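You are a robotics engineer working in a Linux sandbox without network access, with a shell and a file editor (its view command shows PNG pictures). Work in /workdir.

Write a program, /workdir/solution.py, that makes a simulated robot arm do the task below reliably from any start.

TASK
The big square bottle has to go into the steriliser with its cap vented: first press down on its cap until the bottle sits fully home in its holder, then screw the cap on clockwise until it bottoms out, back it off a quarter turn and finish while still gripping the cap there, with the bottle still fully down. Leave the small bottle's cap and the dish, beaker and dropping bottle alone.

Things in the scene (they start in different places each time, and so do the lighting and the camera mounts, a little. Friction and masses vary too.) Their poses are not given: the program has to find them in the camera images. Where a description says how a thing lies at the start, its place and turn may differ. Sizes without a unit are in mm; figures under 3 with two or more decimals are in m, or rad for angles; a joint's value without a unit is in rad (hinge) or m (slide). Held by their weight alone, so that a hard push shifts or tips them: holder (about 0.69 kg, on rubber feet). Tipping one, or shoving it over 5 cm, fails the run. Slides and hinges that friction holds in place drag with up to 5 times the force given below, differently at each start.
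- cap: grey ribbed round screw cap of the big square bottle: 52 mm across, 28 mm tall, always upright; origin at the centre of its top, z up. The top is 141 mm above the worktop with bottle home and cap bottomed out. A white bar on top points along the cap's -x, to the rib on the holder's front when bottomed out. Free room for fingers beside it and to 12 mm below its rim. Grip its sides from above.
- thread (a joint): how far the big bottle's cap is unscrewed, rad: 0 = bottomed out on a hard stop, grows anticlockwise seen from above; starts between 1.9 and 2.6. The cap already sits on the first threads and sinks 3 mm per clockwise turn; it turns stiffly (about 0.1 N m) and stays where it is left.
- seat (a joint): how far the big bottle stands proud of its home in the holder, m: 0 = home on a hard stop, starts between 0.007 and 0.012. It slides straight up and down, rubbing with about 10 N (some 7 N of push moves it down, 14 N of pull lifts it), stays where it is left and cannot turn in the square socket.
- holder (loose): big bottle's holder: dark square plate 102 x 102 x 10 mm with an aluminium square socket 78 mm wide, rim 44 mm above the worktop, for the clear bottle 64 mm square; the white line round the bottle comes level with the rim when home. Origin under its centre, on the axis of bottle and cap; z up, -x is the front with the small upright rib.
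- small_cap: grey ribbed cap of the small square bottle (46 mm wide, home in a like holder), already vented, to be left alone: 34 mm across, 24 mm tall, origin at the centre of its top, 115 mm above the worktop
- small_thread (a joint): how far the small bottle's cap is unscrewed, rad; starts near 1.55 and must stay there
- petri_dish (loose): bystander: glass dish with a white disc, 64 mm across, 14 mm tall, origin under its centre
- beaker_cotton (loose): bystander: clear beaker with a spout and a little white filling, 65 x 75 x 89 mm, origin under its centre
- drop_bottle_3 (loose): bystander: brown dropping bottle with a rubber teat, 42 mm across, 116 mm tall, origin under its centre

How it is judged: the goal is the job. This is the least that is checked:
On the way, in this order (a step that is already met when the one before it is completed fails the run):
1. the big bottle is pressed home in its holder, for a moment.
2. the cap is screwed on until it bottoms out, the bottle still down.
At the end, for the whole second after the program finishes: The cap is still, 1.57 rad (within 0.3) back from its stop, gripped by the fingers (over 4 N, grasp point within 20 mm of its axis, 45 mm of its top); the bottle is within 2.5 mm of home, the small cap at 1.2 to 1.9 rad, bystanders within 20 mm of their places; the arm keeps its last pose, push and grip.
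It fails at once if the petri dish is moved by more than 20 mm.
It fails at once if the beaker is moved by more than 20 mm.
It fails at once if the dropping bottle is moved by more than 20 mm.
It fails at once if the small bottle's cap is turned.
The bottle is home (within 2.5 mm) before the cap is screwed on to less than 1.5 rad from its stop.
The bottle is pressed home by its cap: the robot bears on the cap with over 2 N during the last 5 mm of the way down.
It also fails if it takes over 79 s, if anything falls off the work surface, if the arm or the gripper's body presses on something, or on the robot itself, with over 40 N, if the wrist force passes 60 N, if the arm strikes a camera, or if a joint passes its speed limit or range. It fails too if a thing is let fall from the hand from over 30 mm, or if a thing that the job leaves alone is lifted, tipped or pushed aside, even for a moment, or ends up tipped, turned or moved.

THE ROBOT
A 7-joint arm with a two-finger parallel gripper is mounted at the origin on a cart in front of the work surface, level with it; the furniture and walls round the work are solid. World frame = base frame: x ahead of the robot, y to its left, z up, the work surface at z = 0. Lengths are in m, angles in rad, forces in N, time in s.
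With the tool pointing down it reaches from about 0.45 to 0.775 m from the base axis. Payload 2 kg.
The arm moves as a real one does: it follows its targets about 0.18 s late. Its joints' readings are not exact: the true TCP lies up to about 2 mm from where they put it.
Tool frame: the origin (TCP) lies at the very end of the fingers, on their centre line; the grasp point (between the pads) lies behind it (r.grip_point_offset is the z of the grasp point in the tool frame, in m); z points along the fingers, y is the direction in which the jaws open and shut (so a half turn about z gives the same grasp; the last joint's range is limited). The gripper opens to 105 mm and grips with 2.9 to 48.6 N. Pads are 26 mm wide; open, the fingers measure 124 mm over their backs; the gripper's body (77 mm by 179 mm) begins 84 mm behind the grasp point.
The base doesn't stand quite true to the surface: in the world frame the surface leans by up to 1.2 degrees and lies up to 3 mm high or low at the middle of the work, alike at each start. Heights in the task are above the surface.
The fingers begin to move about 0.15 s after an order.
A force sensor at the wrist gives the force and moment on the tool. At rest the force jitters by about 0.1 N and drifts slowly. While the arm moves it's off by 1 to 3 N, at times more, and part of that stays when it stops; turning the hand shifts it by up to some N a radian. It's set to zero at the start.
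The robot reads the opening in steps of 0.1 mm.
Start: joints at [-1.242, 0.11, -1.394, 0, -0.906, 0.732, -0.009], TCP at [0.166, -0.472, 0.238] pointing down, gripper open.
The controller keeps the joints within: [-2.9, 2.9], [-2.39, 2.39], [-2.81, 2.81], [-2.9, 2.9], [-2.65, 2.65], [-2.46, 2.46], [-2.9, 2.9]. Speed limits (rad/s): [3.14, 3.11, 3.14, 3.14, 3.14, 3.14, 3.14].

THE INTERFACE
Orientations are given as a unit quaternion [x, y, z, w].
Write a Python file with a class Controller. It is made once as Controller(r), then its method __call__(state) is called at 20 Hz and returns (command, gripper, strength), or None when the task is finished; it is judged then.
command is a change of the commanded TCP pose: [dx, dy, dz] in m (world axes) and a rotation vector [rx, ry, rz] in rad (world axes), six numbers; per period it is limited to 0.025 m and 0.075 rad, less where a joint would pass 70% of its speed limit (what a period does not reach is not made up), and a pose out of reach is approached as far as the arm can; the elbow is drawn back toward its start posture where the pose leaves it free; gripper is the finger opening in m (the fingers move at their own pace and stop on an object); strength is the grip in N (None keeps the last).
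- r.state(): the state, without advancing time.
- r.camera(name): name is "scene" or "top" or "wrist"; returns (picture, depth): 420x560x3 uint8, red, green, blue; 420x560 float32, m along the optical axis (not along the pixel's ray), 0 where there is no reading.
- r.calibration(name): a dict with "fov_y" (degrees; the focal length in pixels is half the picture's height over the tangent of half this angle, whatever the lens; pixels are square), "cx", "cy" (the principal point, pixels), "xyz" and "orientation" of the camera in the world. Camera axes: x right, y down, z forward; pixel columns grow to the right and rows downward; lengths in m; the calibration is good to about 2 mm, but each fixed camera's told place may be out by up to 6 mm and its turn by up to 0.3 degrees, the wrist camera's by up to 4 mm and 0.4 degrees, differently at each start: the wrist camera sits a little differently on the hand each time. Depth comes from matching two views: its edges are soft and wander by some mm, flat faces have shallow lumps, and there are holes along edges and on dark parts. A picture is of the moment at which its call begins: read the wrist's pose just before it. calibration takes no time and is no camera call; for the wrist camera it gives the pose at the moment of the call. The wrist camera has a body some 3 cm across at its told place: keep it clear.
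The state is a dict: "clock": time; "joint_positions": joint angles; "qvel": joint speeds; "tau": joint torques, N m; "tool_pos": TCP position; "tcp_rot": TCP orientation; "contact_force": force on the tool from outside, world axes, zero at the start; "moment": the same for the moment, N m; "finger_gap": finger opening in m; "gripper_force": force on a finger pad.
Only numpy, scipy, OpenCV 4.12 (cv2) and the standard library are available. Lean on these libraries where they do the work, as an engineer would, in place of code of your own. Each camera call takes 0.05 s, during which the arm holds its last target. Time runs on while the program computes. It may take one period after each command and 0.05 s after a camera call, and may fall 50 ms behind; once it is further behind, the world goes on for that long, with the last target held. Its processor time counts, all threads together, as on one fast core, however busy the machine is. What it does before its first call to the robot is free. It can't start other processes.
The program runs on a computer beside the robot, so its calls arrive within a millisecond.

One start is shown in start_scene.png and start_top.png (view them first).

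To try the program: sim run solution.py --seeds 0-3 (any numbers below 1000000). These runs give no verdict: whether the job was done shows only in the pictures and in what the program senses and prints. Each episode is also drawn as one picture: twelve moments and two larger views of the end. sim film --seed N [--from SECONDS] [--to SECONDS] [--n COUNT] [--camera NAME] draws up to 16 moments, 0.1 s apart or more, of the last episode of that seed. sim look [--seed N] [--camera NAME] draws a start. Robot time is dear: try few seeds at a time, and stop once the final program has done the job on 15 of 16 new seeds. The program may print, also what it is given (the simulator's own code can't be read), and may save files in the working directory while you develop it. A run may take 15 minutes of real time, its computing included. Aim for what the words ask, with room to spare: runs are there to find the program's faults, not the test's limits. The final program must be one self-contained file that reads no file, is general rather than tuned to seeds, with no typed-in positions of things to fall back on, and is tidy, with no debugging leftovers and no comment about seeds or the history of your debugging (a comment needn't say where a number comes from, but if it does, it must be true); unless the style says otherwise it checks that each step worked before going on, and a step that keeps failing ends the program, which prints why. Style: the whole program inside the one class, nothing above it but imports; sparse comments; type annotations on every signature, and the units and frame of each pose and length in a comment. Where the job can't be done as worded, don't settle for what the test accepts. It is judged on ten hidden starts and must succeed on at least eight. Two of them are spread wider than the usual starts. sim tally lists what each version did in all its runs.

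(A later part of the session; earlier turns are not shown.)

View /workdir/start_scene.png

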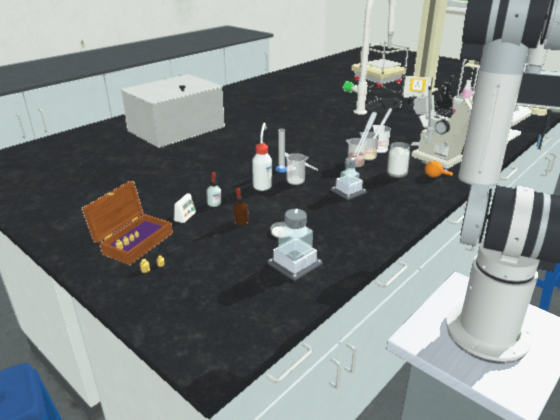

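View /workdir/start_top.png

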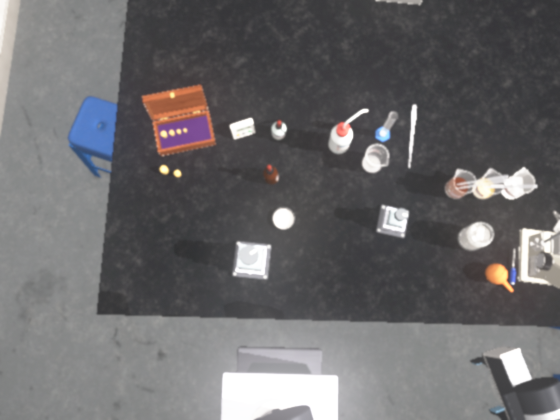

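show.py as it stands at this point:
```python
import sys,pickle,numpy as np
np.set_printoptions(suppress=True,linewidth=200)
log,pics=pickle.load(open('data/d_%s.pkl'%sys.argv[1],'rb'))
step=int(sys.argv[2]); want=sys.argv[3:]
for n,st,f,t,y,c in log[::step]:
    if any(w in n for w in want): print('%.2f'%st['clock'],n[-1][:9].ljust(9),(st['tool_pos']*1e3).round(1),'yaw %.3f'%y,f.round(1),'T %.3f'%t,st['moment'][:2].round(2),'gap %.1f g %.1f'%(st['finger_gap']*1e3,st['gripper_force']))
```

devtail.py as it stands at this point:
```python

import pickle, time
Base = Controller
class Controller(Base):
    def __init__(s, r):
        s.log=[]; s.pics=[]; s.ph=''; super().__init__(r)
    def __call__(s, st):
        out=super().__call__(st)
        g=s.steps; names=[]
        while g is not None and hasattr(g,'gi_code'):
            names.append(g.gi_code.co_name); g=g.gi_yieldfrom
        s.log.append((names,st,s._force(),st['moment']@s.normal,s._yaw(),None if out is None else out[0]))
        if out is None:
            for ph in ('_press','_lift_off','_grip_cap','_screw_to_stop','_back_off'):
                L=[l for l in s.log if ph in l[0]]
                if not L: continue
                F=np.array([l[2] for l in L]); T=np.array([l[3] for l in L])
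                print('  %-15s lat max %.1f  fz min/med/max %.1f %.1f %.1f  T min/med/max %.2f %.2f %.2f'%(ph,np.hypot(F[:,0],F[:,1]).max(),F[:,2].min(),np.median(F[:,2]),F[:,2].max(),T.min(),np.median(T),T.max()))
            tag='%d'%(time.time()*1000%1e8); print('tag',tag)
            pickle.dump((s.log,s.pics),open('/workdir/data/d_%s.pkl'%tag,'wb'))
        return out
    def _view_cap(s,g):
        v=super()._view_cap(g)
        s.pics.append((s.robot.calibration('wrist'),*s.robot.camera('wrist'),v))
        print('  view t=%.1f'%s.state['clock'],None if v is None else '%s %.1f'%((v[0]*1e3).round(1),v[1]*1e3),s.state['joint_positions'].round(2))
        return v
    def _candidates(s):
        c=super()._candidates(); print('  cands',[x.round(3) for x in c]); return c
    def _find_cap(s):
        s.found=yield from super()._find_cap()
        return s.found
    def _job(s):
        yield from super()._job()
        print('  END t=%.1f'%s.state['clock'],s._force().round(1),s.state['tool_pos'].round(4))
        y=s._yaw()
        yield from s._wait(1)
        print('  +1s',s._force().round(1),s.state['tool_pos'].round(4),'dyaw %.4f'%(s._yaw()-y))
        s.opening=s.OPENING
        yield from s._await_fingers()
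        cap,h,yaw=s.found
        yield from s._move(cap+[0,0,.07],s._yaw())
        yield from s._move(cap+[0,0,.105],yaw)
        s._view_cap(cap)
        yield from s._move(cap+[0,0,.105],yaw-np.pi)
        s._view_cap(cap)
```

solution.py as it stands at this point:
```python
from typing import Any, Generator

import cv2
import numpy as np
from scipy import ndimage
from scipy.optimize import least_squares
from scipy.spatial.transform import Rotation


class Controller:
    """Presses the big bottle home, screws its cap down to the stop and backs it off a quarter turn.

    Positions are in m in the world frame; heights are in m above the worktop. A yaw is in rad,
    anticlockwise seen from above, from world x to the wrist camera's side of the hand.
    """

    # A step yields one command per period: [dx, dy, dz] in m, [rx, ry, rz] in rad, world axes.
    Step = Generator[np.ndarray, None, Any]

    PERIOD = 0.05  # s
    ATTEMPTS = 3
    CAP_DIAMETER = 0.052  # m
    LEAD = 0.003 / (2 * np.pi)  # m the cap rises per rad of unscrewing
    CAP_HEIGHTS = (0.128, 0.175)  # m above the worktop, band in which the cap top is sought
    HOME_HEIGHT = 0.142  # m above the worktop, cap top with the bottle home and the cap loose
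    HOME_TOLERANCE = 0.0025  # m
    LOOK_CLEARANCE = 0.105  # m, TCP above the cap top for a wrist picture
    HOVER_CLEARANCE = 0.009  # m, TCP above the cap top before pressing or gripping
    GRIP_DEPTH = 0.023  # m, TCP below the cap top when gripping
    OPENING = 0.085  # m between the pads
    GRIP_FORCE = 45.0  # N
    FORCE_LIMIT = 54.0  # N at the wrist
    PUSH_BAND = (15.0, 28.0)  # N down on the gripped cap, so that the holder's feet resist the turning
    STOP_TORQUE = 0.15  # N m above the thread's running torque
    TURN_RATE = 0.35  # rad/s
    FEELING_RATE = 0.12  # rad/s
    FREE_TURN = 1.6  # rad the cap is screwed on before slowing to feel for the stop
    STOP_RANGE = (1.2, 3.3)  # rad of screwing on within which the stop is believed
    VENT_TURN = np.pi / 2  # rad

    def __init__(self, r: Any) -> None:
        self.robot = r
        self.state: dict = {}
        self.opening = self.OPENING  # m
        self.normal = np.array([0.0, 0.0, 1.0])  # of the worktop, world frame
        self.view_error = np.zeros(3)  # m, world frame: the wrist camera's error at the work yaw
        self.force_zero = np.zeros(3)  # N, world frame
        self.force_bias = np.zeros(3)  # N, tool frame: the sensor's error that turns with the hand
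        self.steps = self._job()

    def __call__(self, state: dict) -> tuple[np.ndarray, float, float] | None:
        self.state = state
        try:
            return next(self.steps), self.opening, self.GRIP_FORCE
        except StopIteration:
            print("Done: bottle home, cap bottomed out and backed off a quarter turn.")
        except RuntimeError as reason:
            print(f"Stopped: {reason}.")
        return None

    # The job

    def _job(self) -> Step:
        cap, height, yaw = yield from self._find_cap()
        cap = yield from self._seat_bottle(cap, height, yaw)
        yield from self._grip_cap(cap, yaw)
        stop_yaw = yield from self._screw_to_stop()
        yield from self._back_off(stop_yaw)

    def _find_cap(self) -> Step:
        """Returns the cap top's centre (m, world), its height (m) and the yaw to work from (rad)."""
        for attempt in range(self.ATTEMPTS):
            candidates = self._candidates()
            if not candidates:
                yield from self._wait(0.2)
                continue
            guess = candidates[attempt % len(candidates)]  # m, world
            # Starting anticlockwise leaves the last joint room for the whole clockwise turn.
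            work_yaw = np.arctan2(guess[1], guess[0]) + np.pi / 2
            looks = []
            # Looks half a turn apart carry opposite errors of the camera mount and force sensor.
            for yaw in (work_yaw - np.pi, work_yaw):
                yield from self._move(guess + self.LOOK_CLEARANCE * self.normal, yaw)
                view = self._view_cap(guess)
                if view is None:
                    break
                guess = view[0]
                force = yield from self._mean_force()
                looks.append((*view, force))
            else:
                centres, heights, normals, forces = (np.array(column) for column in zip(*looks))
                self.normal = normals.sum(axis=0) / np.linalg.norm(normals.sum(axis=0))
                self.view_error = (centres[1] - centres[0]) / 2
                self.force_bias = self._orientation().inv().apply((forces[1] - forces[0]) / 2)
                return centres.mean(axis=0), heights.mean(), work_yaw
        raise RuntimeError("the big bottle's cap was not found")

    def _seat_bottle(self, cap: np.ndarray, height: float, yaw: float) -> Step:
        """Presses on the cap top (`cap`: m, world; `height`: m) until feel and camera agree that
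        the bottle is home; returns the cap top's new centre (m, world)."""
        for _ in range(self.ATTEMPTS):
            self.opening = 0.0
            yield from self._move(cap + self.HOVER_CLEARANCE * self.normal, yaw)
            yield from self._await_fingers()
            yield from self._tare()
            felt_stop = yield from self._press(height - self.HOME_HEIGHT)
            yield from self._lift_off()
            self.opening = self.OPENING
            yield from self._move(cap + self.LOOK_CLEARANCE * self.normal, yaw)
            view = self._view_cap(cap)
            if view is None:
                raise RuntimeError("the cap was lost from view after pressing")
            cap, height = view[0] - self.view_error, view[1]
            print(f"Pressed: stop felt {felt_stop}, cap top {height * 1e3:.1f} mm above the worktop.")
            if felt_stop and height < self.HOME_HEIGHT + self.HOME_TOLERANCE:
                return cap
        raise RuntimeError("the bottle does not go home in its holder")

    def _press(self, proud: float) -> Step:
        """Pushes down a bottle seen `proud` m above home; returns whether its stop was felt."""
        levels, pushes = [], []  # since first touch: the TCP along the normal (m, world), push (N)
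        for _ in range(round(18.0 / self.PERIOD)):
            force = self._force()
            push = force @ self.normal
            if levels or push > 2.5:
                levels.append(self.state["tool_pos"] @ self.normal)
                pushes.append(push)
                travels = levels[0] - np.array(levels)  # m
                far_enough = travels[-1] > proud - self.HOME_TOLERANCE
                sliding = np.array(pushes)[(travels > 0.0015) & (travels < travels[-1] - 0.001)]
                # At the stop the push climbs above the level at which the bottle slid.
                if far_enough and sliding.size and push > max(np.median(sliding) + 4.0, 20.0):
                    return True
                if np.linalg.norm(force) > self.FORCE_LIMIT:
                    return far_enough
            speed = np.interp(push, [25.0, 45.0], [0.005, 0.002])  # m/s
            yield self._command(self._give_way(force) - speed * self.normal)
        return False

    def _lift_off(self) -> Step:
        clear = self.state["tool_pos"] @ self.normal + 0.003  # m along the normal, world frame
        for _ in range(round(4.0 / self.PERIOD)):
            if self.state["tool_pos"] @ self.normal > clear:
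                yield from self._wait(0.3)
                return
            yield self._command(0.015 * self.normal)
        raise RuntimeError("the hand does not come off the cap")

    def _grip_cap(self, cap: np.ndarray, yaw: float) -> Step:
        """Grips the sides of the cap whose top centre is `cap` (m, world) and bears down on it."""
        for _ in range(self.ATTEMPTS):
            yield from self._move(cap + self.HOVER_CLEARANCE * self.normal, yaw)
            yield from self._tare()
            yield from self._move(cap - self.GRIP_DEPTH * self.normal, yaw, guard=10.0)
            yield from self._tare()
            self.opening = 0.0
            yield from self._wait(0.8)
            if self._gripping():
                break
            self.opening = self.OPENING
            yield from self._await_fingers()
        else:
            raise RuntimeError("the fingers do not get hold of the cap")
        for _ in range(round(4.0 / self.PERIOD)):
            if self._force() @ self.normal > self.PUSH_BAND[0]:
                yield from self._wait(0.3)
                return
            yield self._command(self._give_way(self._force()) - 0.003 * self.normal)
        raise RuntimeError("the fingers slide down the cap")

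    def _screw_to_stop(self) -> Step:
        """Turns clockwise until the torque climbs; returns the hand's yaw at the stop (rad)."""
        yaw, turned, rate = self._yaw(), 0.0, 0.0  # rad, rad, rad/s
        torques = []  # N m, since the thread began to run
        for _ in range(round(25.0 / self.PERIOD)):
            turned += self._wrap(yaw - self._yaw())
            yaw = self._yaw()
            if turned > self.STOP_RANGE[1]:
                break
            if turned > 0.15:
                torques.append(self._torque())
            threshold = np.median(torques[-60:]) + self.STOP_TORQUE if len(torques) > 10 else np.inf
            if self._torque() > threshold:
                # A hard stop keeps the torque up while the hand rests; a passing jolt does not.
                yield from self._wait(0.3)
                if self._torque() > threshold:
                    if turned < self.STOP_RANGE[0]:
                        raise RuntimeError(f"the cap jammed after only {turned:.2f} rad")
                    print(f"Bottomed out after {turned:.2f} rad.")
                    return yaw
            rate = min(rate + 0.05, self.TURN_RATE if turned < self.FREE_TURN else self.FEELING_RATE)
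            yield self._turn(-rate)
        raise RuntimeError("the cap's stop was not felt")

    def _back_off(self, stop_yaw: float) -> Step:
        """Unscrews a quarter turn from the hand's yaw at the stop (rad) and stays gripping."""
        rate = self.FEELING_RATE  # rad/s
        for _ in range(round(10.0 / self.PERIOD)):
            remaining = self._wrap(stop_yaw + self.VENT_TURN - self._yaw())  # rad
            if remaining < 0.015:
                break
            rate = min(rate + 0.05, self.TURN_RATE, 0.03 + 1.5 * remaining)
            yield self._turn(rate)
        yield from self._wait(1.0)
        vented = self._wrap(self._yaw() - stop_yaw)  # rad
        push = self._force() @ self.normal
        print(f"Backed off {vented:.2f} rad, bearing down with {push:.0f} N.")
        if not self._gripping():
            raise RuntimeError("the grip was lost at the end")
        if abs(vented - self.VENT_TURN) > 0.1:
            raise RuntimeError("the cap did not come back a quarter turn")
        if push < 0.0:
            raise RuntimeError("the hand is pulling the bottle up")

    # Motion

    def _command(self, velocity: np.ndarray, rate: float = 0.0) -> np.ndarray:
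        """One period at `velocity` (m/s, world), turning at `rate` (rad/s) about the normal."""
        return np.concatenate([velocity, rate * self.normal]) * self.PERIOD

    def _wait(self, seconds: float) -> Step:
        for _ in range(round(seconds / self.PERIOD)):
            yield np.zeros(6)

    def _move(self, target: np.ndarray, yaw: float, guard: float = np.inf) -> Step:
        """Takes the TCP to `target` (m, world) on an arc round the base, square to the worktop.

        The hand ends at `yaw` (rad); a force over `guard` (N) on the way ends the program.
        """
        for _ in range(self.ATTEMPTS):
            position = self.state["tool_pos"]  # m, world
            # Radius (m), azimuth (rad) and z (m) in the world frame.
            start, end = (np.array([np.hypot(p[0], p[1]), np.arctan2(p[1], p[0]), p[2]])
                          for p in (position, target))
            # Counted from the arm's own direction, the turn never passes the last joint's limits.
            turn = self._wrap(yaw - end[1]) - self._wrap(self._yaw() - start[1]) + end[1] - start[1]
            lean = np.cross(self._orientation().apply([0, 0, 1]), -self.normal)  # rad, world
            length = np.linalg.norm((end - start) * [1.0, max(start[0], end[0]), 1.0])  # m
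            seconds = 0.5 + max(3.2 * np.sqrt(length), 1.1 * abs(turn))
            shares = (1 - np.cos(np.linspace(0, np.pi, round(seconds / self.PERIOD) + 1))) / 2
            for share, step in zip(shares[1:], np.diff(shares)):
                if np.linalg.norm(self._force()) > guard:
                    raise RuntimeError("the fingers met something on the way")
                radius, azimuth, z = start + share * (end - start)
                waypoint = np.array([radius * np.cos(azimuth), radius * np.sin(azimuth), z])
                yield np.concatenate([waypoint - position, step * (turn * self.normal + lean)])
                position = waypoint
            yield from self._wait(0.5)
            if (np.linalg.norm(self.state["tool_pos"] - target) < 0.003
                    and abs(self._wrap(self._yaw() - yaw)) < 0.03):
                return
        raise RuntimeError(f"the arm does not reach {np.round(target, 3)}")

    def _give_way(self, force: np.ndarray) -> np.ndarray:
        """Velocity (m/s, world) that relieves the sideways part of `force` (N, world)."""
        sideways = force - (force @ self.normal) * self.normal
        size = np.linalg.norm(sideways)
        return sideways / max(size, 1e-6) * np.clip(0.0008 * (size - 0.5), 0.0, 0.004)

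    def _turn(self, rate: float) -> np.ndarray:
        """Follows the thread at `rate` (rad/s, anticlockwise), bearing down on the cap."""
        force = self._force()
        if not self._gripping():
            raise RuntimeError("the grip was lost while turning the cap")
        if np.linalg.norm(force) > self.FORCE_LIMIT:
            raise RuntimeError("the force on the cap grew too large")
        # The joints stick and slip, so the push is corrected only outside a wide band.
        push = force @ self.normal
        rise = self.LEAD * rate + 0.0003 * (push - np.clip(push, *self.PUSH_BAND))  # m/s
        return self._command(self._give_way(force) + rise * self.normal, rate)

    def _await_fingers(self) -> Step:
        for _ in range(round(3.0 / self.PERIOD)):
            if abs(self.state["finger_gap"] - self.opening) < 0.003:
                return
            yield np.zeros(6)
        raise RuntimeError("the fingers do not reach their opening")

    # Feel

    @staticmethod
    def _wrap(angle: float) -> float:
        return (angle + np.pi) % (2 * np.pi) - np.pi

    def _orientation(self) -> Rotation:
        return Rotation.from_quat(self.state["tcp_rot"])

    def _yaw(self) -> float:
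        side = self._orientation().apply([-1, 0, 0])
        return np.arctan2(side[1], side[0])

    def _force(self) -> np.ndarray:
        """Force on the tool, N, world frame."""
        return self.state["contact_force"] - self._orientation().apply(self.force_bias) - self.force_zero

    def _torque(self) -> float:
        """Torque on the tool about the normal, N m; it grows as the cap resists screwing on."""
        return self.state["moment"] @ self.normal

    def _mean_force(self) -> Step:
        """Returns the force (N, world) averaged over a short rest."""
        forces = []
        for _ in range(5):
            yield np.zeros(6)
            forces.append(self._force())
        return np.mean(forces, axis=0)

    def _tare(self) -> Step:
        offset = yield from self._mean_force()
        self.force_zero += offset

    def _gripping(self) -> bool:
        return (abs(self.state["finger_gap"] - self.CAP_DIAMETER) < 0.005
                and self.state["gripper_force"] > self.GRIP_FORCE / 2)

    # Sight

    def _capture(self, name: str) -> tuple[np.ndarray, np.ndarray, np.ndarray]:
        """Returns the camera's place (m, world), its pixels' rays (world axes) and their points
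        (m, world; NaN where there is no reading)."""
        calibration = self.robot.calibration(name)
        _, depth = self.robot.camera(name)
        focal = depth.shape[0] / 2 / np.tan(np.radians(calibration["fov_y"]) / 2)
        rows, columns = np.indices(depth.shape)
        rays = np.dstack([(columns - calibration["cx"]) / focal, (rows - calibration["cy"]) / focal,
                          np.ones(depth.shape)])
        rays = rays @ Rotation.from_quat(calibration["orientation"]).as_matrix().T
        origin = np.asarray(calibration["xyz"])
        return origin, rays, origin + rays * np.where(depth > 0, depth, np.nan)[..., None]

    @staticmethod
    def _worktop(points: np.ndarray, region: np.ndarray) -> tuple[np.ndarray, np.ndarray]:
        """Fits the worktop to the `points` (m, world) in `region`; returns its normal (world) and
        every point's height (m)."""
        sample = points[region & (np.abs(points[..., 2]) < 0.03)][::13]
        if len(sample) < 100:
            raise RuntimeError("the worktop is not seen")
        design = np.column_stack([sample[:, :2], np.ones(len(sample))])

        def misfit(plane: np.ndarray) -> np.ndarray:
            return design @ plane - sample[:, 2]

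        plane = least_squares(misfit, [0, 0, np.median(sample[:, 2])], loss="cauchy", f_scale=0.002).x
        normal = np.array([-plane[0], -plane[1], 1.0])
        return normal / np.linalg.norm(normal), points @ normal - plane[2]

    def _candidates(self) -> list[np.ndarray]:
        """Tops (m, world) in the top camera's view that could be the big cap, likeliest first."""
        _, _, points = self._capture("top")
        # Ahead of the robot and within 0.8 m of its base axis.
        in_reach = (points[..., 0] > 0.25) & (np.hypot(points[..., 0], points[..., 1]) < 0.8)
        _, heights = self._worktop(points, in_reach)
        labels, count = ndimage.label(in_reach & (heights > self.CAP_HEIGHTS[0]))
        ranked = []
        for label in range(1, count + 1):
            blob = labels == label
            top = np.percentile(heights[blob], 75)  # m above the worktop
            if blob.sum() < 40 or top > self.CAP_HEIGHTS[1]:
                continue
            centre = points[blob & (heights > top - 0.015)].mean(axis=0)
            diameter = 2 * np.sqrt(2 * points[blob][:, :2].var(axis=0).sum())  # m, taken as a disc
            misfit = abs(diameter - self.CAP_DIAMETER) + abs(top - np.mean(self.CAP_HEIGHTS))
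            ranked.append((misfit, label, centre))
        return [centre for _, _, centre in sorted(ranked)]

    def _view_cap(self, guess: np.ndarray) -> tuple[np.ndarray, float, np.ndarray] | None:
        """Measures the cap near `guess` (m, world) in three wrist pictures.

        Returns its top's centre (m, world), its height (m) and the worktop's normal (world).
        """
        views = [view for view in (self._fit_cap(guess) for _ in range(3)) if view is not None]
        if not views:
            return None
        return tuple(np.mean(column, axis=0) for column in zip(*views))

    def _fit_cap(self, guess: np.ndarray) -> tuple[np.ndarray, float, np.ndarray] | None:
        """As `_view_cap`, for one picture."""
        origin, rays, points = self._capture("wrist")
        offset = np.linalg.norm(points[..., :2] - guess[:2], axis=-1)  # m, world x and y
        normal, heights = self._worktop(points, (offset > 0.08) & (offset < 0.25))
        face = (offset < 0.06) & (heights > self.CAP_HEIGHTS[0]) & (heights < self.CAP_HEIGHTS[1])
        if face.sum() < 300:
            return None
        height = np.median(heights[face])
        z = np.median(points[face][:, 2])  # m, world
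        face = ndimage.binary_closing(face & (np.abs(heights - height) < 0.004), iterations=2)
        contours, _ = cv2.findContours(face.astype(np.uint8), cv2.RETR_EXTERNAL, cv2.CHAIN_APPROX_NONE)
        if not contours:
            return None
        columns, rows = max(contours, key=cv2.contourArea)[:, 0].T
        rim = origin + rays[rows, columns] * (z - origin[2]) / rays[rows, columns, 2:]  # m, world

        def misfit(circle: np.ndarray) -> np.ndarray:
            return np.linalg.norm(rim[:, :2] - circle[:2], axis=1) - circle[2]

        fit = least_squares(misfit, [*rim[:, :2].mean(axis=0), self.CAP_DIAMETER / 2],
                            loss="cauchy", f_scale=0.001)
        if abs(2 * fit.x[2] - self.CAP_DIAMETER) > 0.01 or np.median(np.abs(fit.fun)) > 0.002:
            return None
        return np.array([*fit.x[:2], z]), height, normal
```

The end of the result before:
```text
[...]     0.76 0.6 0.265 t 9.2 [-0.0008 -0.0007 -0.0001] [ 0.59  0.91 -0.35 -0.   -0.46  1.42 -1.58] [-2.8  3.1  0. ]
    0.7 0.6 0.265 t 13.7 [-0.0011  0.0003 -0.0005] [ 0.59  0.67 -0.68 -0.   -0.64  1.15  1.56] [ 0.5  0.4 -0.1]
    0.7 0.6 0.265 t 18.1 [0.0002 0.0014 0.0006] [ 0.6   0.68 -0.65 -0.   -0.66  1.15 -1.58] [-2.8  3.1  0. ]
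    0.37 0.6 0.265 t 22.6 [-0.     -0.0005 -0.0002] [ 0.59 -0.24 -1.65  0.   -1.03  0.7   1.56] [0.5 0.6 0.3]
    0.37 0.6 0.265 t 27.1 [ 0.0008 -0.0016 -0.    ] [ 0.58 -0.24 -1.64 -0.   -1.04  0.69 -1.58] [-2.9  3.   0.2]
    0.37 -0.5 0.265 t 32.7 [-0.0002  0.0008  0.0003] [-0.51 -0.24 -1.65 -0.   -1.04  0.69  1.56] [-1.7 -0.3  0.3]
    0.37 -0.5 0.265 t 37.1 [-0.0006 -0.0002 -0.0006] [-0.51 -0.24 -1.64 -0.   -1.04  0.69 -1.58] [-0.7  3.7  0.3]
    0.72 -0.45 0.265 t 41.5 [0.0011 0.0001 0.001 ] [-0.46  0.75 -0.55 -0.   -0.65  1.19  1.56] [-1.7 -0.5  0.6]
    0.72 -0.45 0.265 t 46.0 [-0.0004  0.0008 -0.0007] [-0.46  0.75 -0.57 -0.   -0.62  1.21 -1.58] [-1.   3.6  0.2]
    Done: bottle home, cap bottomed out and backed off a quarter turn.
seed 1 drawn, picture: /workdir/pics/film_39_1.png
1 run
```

```bash
cd /workdir; python3 - <<'E'
s=open('solution.py').read()
s=s.replace("""    HOVER_CLEARANCE =""","""    LOOK_SETBACK = 0.02  # m, TCP beyond the cap's axis, so that the hand does not hide the cap
    HOVER_CLEARANCE =""")
s=s.replace("""                yield from self._move(guess + self.LOOK_CLEARANCE * self.normal, yaw)
                view = self._view_cap(guess)
""","""                view = yield from self._look(guess, yaw)
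""")
s=s.replace("""            yield from self._move(cap + self.LOOK_CLEARANCE * self.normal, yaw)
            view = self._view_cap(cap)
""","""            view = yield from self._look(cap, yaw)
""")
s=s.replace('''    def _view_cap(self''','''    def _look(self, guess: np.ndarray, yaw: float) -> Step:
        """Brings the wrist camera over `guess` (m, world) at `yaw` (rad); returns as `_view_cap`."""
        setback = self.LOOK_SETBACK * np.array([np.cos(yaw), np.sin(yaw), 0.0])  # m, world
        yield from self._move(guess + self.LOOK_CLEARANCE * self.normal - setback, yaw)
        return self._view_cap(guess)

    def _view_cap(self''')
open('solution.py','w').write(s)
s=open('devtail.py').read()
s=s[:s.index("        yield from s._move(cap+[0,0,.105],yaw)")]+"        yield from s._look(cap-[0,0,.01],yaw)\n        yield from s._look(cap-[0,0,.01],yaw-np.pi)\n"
open('devtail.py','w').write(s)
E
cat solution.py devtail.py > dev.py; (sim run dev.py --seeds 101-103; sim run dev.py --seeds 107) | tee out.txt; python3 insp.py $(grep -oP 'tag \K\d+' out.txt)
```

View /workdir/pics/a.png

```text
seed 101: ran (54.65 s)
  peaks (forces smoothed over 0.04 s; joint_speed as a share of its limit): {'wrist_N': 28.97, 'joint_speed': 0.4}
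  printed:
      cands [array([ 0.593, -0.151,  0.14 ])]
      view t=3.6 [ 597.5 -149.9  150.8] 149.4 [-0.22  0.41 -1.04 -0.   -0.81  0.88  1.6 ]
      view t=8.5 [ 595.9 -151.9  150.9] 149.4 [-0.29  0.42 -1.   -0.   -0.8   0.91 -1.61]
      view t=19.1 [ 595.9 -152.   143.6] 142.1 [-0.3   0.42 -1.01  0.01 -0.81  0.91 -1.62]
    Pressed: stop felt True, cap top 142.1 mm above the worktop.
    Bottomed out after 2.17 rad.
    Backed off 1.57 rad, bearing down with 27 N.
      END t=41.0 [ 0.1 -0.9 26.9] [ 0.5966 -0.151   0.1198]
      +1s [ 0.1 -0.9 26.9] [ 0.5966 -0.151   0.1198] dyaw 0.0001
      view t=48.5 [ 595.9 -151.8  143.3] 141.8 [-0.3   0.41 -1.03  0.01 -0.81  0.89 -1.62]
      view t=53.1 [ 597.7 -149.5  143.3] 141.9 [-0.23  0.41 -1.03  0.01 -0.8   0.89  1.59]
    Done: bottle home, cap bottomed out and backed off a quarter turn.
      _press          lat max 3.7  fz min/med/max -0.1 1.1 19.1  T min/med/max 0.08 0.10 0.12
      _lift_off       lat max 4.5  fz min/med/max -0.2 14.0 23.8  T min/med/max 0.08 0.09 0.10
      _grip_cap       lat max 4.3  fz min/med/max -0.7 0.1 19.5  T min/med/max 0.08 0.10 0.11
      _screw_to_stop  lat max 5.0  fz min/med/max 19.6 24.6 28.3  T min/med/max 0.09 0.19 0.71
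      _back_off       lat max 5.5  fz min/med/max 23.4 25.7 27.6  T min/med/max -0.09 -0.02 0.74
    tag 14752980
seed 102: ran (50.6 s)
  peaks (forces smoothed over 0.04 s; joint_speed as a share of its limit): {'wrist_N': 32.27, 'joint_speed': 0.41}
  printed:
      cands [array([0.392, 0.201, 0.161])]
      view t=4.0 [388.5 197.5 151.5] 151.9 [ 0.51 -0.05 -1.48 -0.   -0.98  0.73  1.61]
      view t=8.9 [384.  200.9 151.6] 151.9 [ 0.41 -0.06 -1.52 -0.   -0.97  0.71 -1.63]
      view t=19.1 [384.1 200.7 141.5] 141.9 [ 0.41 -0.07 -1.53  0.01 -0.97  0.71 -1.63]
    Pressed: stop felt True, cap top 141.9 mm above the worktop.
    Bottomed out after 2.02 rad.
    Backed off 1.57 rad, bearing down with 29 N.
      END t=39.5 [ 1.1  0.3 29. ] [0.3862 0.1988 0.1179]
      +1s [ 1.   0.2 29.1] [0.3862 0.1988 0.1179] dyaw 0.0000
      view t=44.5 [384.  201.2 141.3] 141.8 [ 0.41 -0.07 -1.55  0.01 -0.96  0.69 -1.63]
      view t=49.1 [388.4 197.6 141.2] 141.7 [ 0.5  -0.07 -1.55  0.01 -0.97  0.69  1.6 ]
    Done: bottle home, cap bottomed out and backed off a quarter turn.
      _press          lat max 3.1  fz min/med/max -0.2 8.5 19.3  T min/med/max -0.02 0.00 0.02
      _lift_off       lat max 3.9  fz min/med/max -0.4 13.6 23.8  T min/med/max -0.01 0.00 0.01
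      _grip_cap       lat max 4.2  fz min/med/max -0.5 -0.0 20.5  T min/med/max -0.01 0.00 0.02
      _screw_to_stop  lat max 4.6  fz min/med/max 20.6 25.0 30.3  T min/med/max -0.01 0.10 0.68
      _back_off       lat max 5.8  fz min/med/max 22.8 25.7 32.3  T min/med/max -0.15 -0.13 0.72
    tag 14747454
seed 103: ran (49.7 s)
  peaks (forces smoothed over 0.04 s; joint_speed as a share of its limit): {'wrist_N': 33.24, 'joint_speed': 0.41}
  printed:
      cands [array([ 0.388, -0.303,  0.151])]
      view t=2.8 [ 389.7 -314.2  150.5] 153.6 [-0.63  0.09 -1.38  0.   -0.92  0.75  1.6 ]
      view t=7.7 [ 390.1 -317.3  150.6] 153.5 [-0.73  0.11 -1.35 -0.   -0.92  0.76 -1.64]
      view t=18.6 [ 390.1 -317.1  139.4] 142.3 [-0.74  0.12 -1.35  0.01 -0.91  0.77 -1.65]
    Pressed: stop felt True, cap top 142.3 mm above the worktop.
    Bottomed out after 1.94 rad.
    Backed off 1.57 rad, bearing down with 23 N.
      END t=38.5 [-0.1 -1.2 23. ] [ 0.3902 -0.3155  0.1158]
      +1s [-0.1 -1.1 22.8] [ 0.3902 -0.3155  0.1158] dyaw 0.0001
      view t=43.5 [ 389.9 -317.   139.2] 142.1 [-0.74  0.12 -1.37  0.01 -0.91  0.75 -1.65]
      view t=48.2 [ 390.  -314.5  139.2] 142.2 [-0.66  0.11 -1.37  0.01 -0.91  0.75  1.58]
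    Done: bottle home, cap bottomed out and backed off a quarter turn.
      _press          lat max 3.0  fz min/med/max -0.2 8.5 19.6  T min/med/max -0.04 -0.02 -0.01
      _lift_off       lat max 3.7  fz min/med/max -0.5 13.5 23.8  T min/med/max -0.04 -0.02 -0.01
      _grip_cap       lat max 4.7  fz min/med/max -1.0 0.0 19.4  T min/med/max -0.14 -0.02 -0.00
      _screw_to_stop  lat max 5.3  fz min/med/max 19.6 26.0 33.9  T min/med/max -0.14 0.10 0.62
      _back_off       lat max 2.3  fz min/med/max 19.5 24.0 33.1  T min/med/max -0.16 -0.13 0.65
    tag 14750587
seed 101 drawn, picture: /workdir/pics/film_42_101.png
seed 102 drawn, picture: /workdir/pics/film_42_102.png
seed 103 drawn, picture: /workdir/pics/film_42_103.png
3 run
seed 107: ran (58.95 s)
  peaks (forces smoothed over 0.04 s; joint_speed as a share of its limit): {'wrist_N': 28.74, 'joint_speed': 0.4}
  printed:
      cands [array([0.697, 0.07 , 0.155])]
      view t=4.2 [704.2  74.8 154.3] 151.4 [ 0.12  0.68 -0.65 -0.   -0.69  1.11  1.59]
      view t=9.1 [702.3  77.7 154.3] 151.4 [ 0.07  0.7  -0.64 -0.   -0.66  1.15 -1.6 ]
      view t=19.9 [702.3  77.7 144.7] 141.7 [ 0.07  0.69 -0.63  0.01 -0.68  1.12 -1.6 ]
    Pressed: stop felt True, cap top 141.7 mm above the worktop.
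    Bottomed out after 2.56 rad.
    Backed off 1.57 rad, bearing down with 26 N.
      END t=46.0 [ 0.3 -1.5 26.1] [0.7034 0.0764 0.1204]
      +1s [ 0.3 -1.5 26.1] [0.7034 0.0764 0.1204] dyaw 0.0001
      view t=52.8 [702.3  77.8 144.2] 141.3 [ 0.07  0.69 -0.67  0.01 -0.67  1.11 -1.6 ]
      view t=57.5 [704.3  74.9 144.2] 141.4 [ 0.12  0.69 -0.67  0.01 -0.66  1.12  1.6 ]
    Done: bottle home, cap bottomed out and backed off a quarter turn.
      _press          lat max 3.6  fz min/med/max -0.2 8.5 19.2  T min/med/max -0.06 -0.04 -0.02
      _lift_off       lat max 4.5  fz min/med/max -0.6 11.1 24.7  T min/med/max -0.06 -0.04 -0.03
      _grip_cap       lat max 5.6  fz min/med/max -1.8 0.0 17.4  T min/med/max -0.11 -0.04 -0.02
      _screw_to_stop  lat max 6.4  fz min/med/max 17.7 21.4 25.9  T min/med/max -0.11 0.13 0.66
      _back_off       lat max 1.8  fz min/med/max 20.9 25.9 28.7  T min/med/max -0.12 -0.10 0.69
    tag 14806194
seed 107 drawn, picture: /workdir/pics/film_43_107.png
1 run
14752980 thread start 2.20 end 1.51 (bar quality 0.07 0.10) holder turned 0.044 moved 0.2 mm, end height 141.8
14747454 thread start 1.97 end 1.54 (bar quality 1.03 1.05) holder turned -0.013 moved 0.2 mm, end height 141.7
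14750587 thread start 1.92 end 1.51 (bar quality 0.84 0.99) holder turned 0.039 moved 0.1 mm, end height 142.1
14806194 thread start 2.55 end 1.54 (bar quality 0.46 0.95) holder turned 0.009 moved 0.1 mm, end height 141.3
```

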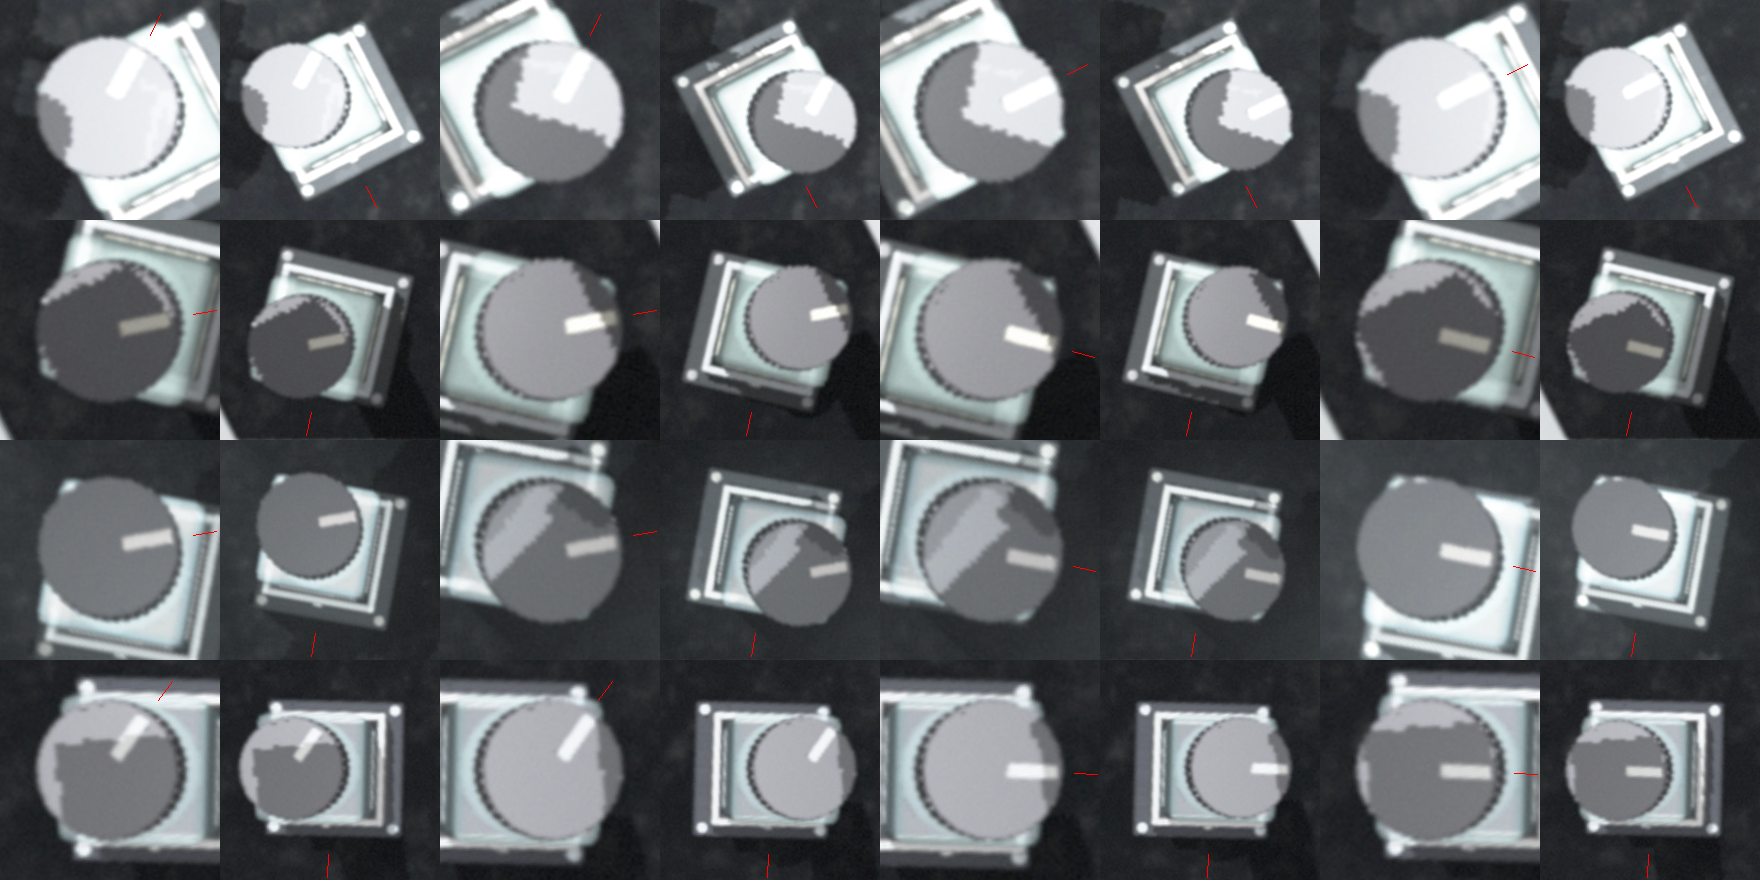

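```bash
cd /workdir; sed 's/+ 4.0, 20.0)/+ 4.0, 99.0)/' solution.py | cat - devtail.py > dev2.py; sim run dev2.py --seeds 102 | tee out.txt; python3 insp.py $(grep -oP 'tag \K\d+' out.txt); python3 show.py $(grep -oP 'tag \K\d+' out.txt) 5 _press _lift_off | tail -28; sed -n 1,200p solution.py; awk 'length>110' solution.py
```

```text
seed 102: ran (53.1 s)
  peaks (forces smoothed over 0.04 s; joint_speed as a share of its limit): {'wrist_N': 54.38, 'joint_speed': 0.41}
  printed:
      cands [array([0.392, 0.201, 0.161])]
      view t=4.0 [388.5 197.5 151.5] 151.9 [ 0.51 -0.05 -1.48 -0.   -0.98  0.73  1.61]
      view t=8.9 [384.  200.9 151.6] 151.9 [ 0.41 -0.06 -1.52 -0.   -0.97  0.71 -1.63]
      view t=20.3 [383.9 200.9 141.5] 141.9 [ 0.41 -0.07 -1.53  0.01 -0.97  0.71 -1.63]
    Pressed: stop felt True, cap top 141.9 mm above the worktop.
    Bottomed out after 2.01 rad.
    Backed off 1.57 rad, bearing down with 30 N.
      END t=40.7 [-0.5  1.2 30.3] [0.3862 0.1989 0.1179]
      +1s [-0.5  1.3 30.4] [0.3862 0.199  0.1179] dyaw 0.0001
      view t=47.0 [383.8 201.1 141.3] 141.7 [ 0.41 -0.07 -1.55  0.01 -0.96  0.69 -1.63]
      view t=51.6 [388.5 197.6 141.2] 141.8 [ 0.5  -0.07 -1.55  0.01 -0.97  0.69  1.6 ]
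    Done: bottle home, cap bottomed out and backed off a quarter turn.
      _press          lat max 7.8  fz min/med/max -0.2 8.6 53.4  T min/med/max -0.03 0.00 0.02
      _lift_off       lat max 6.6  fz min/med/max -0.6 15.4 54.0  T min/med/max -0.05 -0.02 0.01
      _grip_cap       lat max 4.1  fz min/med/max -0.8 -0.0 19.6  T min/med/max -0.02 -0.00 0.01
      _screw_to_stop  lat max 4.3  fz min/med/max 19.8 25.2 30.6  T min/med/max -0.01 0.10 0.65
      _back_off       lat max 4.5  fz min/med/max 23.4 27.7 31.5  T min/med/max -0.15 -0.13 0.68
    tag 14860149
seed 102 drawn, picture: /workdir/pics/film_44_102.png
1 run
14860149 thread start 1.97 end 1.55 (bar quality 1.03 1.01) holder turned -0.022 moved 0.2 mm, end height 141.7
11.70 _press    [386.4 199.3 160.6] yaw 2.044 [-0.1 -0.  -0. ] T 0.002 [-0.03  0.01] gap 0.5 g 0.0
11.95 _press    [386.1 199.2 160. ] yaw 2.044 [ 0.   0.1 -0.2] T -0.009 [-0.02 -0.01] gap 0.5 g 0.0
12.20 _press    [386.2 199.2 158.5] yaw 2.044 [-0.  -0.2 -0.1] T -0.003 [-0.03 -0.01] gap 0.5 g 0.0
12.45 _press    [386.2 199.3 157.4] yaw 2.044 [-0.1 -0.1 -0.2] T -0.005 [-0.03 -0.01] gap 0.5 g 0.0
12.70 _press    [386.3 199.3 156.1] yaw 2.044 [-0.3 -0.  -0. ] T -0.005 [-0.03 -0.  ] gap 0.5 g 0.0
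12.95 _press    [386.2 199.3 154.9] yaw 2.044 [-0.2 -0.  -0. ] T 0.001 [-0.03 -0.  ] gap 0.5 g 0.0
13.20 _press    [386.3 199.3 153.8] yaw 2.044 [-0.8 -0.3  4.2] T 0.003 [-0.1   0.16] gap 0.5 g 2.1
13.45 _press    [386.4 199.3 153.5] yaw 2.044 [-1.8 -1.   8.7] T 0.005 [-0.2  0.4] gap 0.5 g 4.4
13.70 _press    [386.4 199.3 152.4] yaw 2.044 [-1.8 -0.7  8.7] T 0.003 [-0.14  0.34] gap 0.5 g 4.3
13.95 _press    [386.3 199.3 151.3] yaw 2.044 [-1.5 -0.4  8.7] T 0.008 [-0.11  0.3 ] gap 0.5 g 4.3
14.20 _press    [386.3 199.3 149.8] yaw 2.044 [-1.3 -0.1  8.6] T 0.014 [-0.06  0.25] gap 0.5 g 4.4
14.45 _press    [386.3 199.3 148.6] yaw 2.044 [-1.1 -0.1  8.7] T 0.017 [-0.03  0.25] gap 0.5 g 4.4
14.70 _press    [386.3 199.3 147.4] yaw 2.044 [-1.1  0.2  8.7] T 0.002 [0.01 0.23] gap 0.5 g 4.4
14.95 _press    [386.3 199.4 146.1] yaw 2.044 [-0.4 -1.4  8.5] T 0.010 [-0.28  0.06] gap 0.5 g 4.4
15.20 _press    [386.3 199.5 144.9] yaw 2.044 [ 0.4 -2.1  8.6] T 0.009 [-0.47 -0.05] gap 0.5 g 4.4
15.45 _press    [386.2 199.5 143.7] yaw 2.044 [-0.  -2.2 11.2] T 0.008 [-0.47 -0.01] gap 0.5 g 5.8
15.70 _press    [386.4 199.5 143.6] yaw 2.044 [-1.5 -2.7 19.3] T 0.007 [-0.61  0.32] gap 0.5 g 9.7
15.95 _press    [386.4 199.5 143.4] yaw 2.044 [-3.2 -3.7 30.5] T -0.007 [-0.76  0.7 ] gap 0.5 g 15.2
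16.20 _press    [386.5 199.6 143.3] yaw 2.044 [-5.  -4.5 42.7] T 0.008 [-0.93  1.05] gap 0.5 g 21.5
16.45 _press    [386.5 199.6 143.1] yaw 2.045 [-5.9 -5.  51.1] T -0.010 [-1.02  1.24] gap 0.5 g 25.6
16.70 _press    [386.5 199.6 143.1] yaw 2.045 [-5.1 -4.5 52.7] T -0.015 [-0.91  1.05] gap 0.5 g 26.4
16.95 _lift_off [386.5 199.6 143.1] yaw 2.046 [-4.4 -4.3 52.4] T -0.037 [-0.84  0.9 ] gap 0.5 g 26.3
17.20 _lift_off [386.4 199.5 143.3] yaw 2.046 [-2.6 -3.4 35.7] T -0.043 [-0.7   0.58] gap 0.5 g 18.0
17.45 _lift_off [386.3 199.5 143.5] yaw 2.046 [-0.5 -2.2 20.2] T -0.014 [-0.5   0.15] gap 0.5 g 10.2
17.70 _lift_off [386.  199.3 143.8] yaw 2.046 [4.  0.4 5.4] T -0.006 [ 0.06 -0.83] gap 0.4 g 2.8
17.95 _wait     [379.7 196.3 146.3] yaw 2.047 [-0.1 -0.1 -0.4] T 0.001 [-0.03 -0.01] gap 0.5 g 0.0
18.20 _wait     [381.6 196.3 152.4] yaw 2.046 [-0.3 -0.1 -0.2] T 0.004 [-0.02 -0.  ] gap 0.5 g 0.0
from typing import Any, Generator

import cv2
import numpy as np
from scipy import ndimage
from scipy.optimize import least_squares
from scipy.spatial.transform import Rotation


class Controller:
    """Presses the big bottle home, screws its cap down to the stop and backs it off a quarter turn.

    Positions are in m in the world frame; heights are in m above the worktop. A yaw is in rad,
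    anticlockwise seen from above, from world x to the wrist camera's side of the hand.
    """

    # A step yields one command per period: [dx, dy, dz] in m, [rx, ry, rz] in rad, world axes.
    Step = Generator[np.ndarray, None, Any]

    PERIOD = 0.05  # s
    ATTEMPTS = 3
    CAP_DIAMETER = 0.052  # m
    LEAD = 0.003 / (2 * np.pi)  # m the cap rises per rad of unscrewing
    CAP_HEIGHTS = (0.128, 0.175)  # m above the worktop, band in which the cap top is sought
    HOME_HEIGHT = 0.142  # m above the worktop, cap top with the bottle home and the cap loose
    HOME_TOLERANCE = 0.0025  # m
    LOOK_CLEARANCE = 0.105  # m, TCP above the cap top for a wrist picture
    LOOK_SETBACK = 0.02  # m, TCP beyond the cap's axis, so that the hand does not hide the cap
    HOVER_CLEARANCE = 0.009  # m, TCP above the cap top before pressing or gripping
    GRIP_DEPTH = 0.023  # m, TCP below the cap top when gripping
    OPENING = 0.085  # m between the pads
    GRIP_FORCE = 45.0  # N
    FORCE_LIMIT = 54.0  # N at the wrist
    PUSH_BAND = (15.0, 28.0)  # N down on the gripped cap, so that the holder's feet resist the turning
    STOP_TORQUE = 0.15  # N m above the thread's running torque
    TURN_RATE = 0.35  # rad/s
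    FEELING_RATE = 0.12  # rad/s
    FREE_TURN = 1.6  # rad the cap is screwed on before slowing to feel for the stop
    STOP_RANGE = (1.2, 3.3)  # rad of screwing on within which the stop is believed
    VENT_TURN = np.pi / 2  # rad

    def __init__(self, r: Any) -> None:
        self.robot = r
        self.state: dict = {}
        self.opening = self.OPENING  # m
        self.normal = np.array([0.0, 0.0, 1.0])  # of the worktop, world frame
        self.view_error = np.zeros(3)  # m, world frame: the wrist camera's error at the work yaw
        self.force_zero = np.zeros(3)  # N, world frame
        self.force_bias = np.zeros(3)  # N, tool frame: the sensor's error that turns with the hand
        self.steps = self._job()

    def __call__(self, state: dict) -> tuple[np.ndarray, float, float] | None:
        self.state = state
        try:
            return next(self.steps), self.opening, self.GRIP_FORCE
        except StopIteration:
            print("Done: bottle home, cap bottomed out and backed off a quarter turn.")
        except RuntimeError as reason:
            print(f"Stopped: {reason}.")
        return None

    # The job

    def _job(self) -> Step:
        cap, height, yaw = yield from self._find_cap()
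        cap = yield from self._seat_bottle(cap, height, yaw)
        yield from self._grip_cap(cap, yaw)
        stop_yaw = yield from self._screw_to_stop()
        yield from self._back_off(stop_yaw)

    def _find_cap(self) -> Step:
        """Returns the cap top's centre (m, world), its height (m) and the yaw to work from (rad)."""
        for attempt in range(self.ATTEMPTS):
            candidates = self._candidates()
            if not candidates:
                yield from self._wait(0.2)
                continue
            guess = candidates[attempt % len(candidates)]  # m, world
            # Starting anticlockwise leaves the last joint room for the whole clockwise turn.
            work_yaw = np.arctan2(guess[1], guess[0]) + np.pi / 2
            looks = []
            # Looks half a turn apart carry opposite errors of the camera mount and force sensor.
            for yaw in (work_yaw - np.pi, work_yaw):
                view = yield from self._look(guess, yaw)
                if view is None:
                    break
                guess = view[0]
                force = yield from self._mean_force()
                looks.append((*view, force))
            else:
                centres, heights, normals, forces = (np.array(column) for column in zip(*looks))
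                self.normal = normals.sum(axis=0) / np.linalg.norm(normals.sum(axis=0))
                self.view_error = (centres[1] - centres[0]) / 2
                self.force_bias = self._orientation().inv().apply((forces[1] - forces[0]) / 2)
                return centres.mean(axis=0), heights.mean(), work_yaw
        raise RuntimeError("the big bottle's cap was not found")

    def _seat_bottle(self, cap: np.ndarray, height: float, yaw: float) -> Step:
        """Presses on the cap top (`cap`: m, world; `height`: m) until feel and camera agree that
        the bottle is home; returns the cap top's new centre (m, world)."""
        for _ in range(self.ATTEMPTS):
            self.opening = 0.0
            yield from self._move(cap + self.HOVER_CLEARANCE * self.normal, yaw)
            yield from self._await_fingers()
            yield from self._tare()
            felt_stop = yield from self._press(height - self.HOME_HEIGHT)
            yield from self._lift_off()
            self.opening = self.OPENING
            view = yield from self._look(cap, yaw)
            if view is None:
                raise RuntimeError("the cap was lost from view after pressing")
            cap, height = view[0] - self.view_error, view[1]
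            print(f"Pressed: stop felt {felt_stop}, cap top {height * 1e3:.1f} mm above the worktop.")
            if felt_stop and height < self.HOME_HEIGHT + self.HOME_TOLERANCE:
                return cap
        raise RuntimeError("the bottle does not go home in its holder")

    def _press(self, proud: float) -> Step:
        """Pushes down a bottle seen `proud` m above home; returns whether its stop was felt."""
        levels, pushes = [], []  # since first touch: the TCP along the normal (m, world), push (N)
        for _ in range(round(18.0 / self.PERIOD)):
            force = self._force()
            push = force @ self.normal
            if levels or push > 2.5:
                levels.append(self.state["tool_pos"] @ self.normal)
                pushes.append(push)
                travels = levels[0] - np.array(levels)  # m
                far_enough = travels[-1] > proud - self.HOME_TOLERANCE
                sliding = np.array(pushes)[(travels > 0.0015) & (travels < travels[-1] - 0.001)]
                # At the stop the push climbs above the level at which the bottle slid.
                if far_enough and sliding.size and push > max(np.median(sliding) + 4.0, 20.0):
                    return True
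                if np.linalg.norm(force) > self.FORCE_LIMIT:
                    return far_enough
            speed = np.interp(push, [25.0, 45.0], [0.005, 0.002])  # m/s
            yield self._command(self._give_way(force) - speed * self.normal)
        return False

    def _lift_off(self) -> Step:
        clear = self.state["tool_pos"] @ self.normal + 0.003  # m along the normal, world frame
        for _ in range(round(4.0 / self.PERIOD)):
            if self.state["tool_pos"] @ self.normal > clear:
                yield from self._wait(0.3)
                return
            yield self._command(0.015 * self.normal)
        raise RuntimeError("the hand does not come off the cap")

    def _grip_cap(self, cap: np.ndarray, yaw: float) -> Step:
        """Grips the sides of the cap whose top centre is `cap` (m, world) and bears down on it."""
        for _ in range(self.ATTEMPTS):
            yield from self._move(cap + self.HOVER_CLEARANCE * self.normal, yaw)
            yield from self._tare()
            yield from self._move(cap - self.GRIP_DEPTH * self.normal, yaw, guard=10.0)
            yield from self._tare()
            self.opening = 0.0
            yield from self._wait(0.8)
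            if self._gripping():
                break
            self.opening = self.OPENING
            yield from self._await_fingers()
        else:
            raise RuntimeError("the fingers do not get hold of the cap")
        for _ in range(round(4.0 / self.PERIOD)):
            if self._force() @ self.normal > self.PUSH_BAND[0]:
                yield from self._wait(0.3)
                return
            yield self._command(self._give_way(self._force()) - 0.003 * self.normal)
        raise RuntimeError("the fingers slide down the cap")

    def _screw_to_stop(self) -> Step:
        """Turns clockwise until the torque climbs; returns the hand's yaw at the stop (rad)."""
        yaw, turned, rate = self._yaw(), 0.0, 0.0  # rad, rad, rad/s
        torques = []  # N m, since the thread began to run
        for _ in range(round(25.0 / self.PERIOD)):
            turned += self._wrap(yaw - self._yaw())
            yaw = self._yaw()
            if turned > self.STOP_RANGE[1]:
                break
            if turned > 0.15:
                torques.append(self._torque())
            threshold = np.median(torques[-60:]) + self.STOP_TORQUE if len(torques) > 10 else np.inf
            if self._torque() > threshold:
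                # A hard stop keeps the torque up while the hand rests; a passing jolt does not.
                yield from self._wait(0.3)
                if self._torque() > threshold:
                    if turned < self.STOP_RANGE[0]:
                        raise RuntimeError(f"the cap jammed after only {turned:.2f} rad")
                    print(f"Bottomed out after {turned:.2f} rad.")
                    return yaw
            rate = min(rate + 0.05, self.TURN_RATE if turned < self.FREE_TURN else self.FEELING_RATE)
            yield self._turn(-rate)
        raise RuntimeError("the cap's stop was not felt")

    def _back_off(self, stop_yaw: float) -> Step:
        """Unscrews a quarter turn from the hand's yaw at the stop (rad) and stays gripping."""
        rate = self.FEELING_RATE  # rad/s
        for _ in range(round(10.0 / self.PERIOD)):
            remaining = self._wrap(stop_yaw + self.VENT_TURN - self._yaw())  # rad
            if remaining < 0.015:
                break
```

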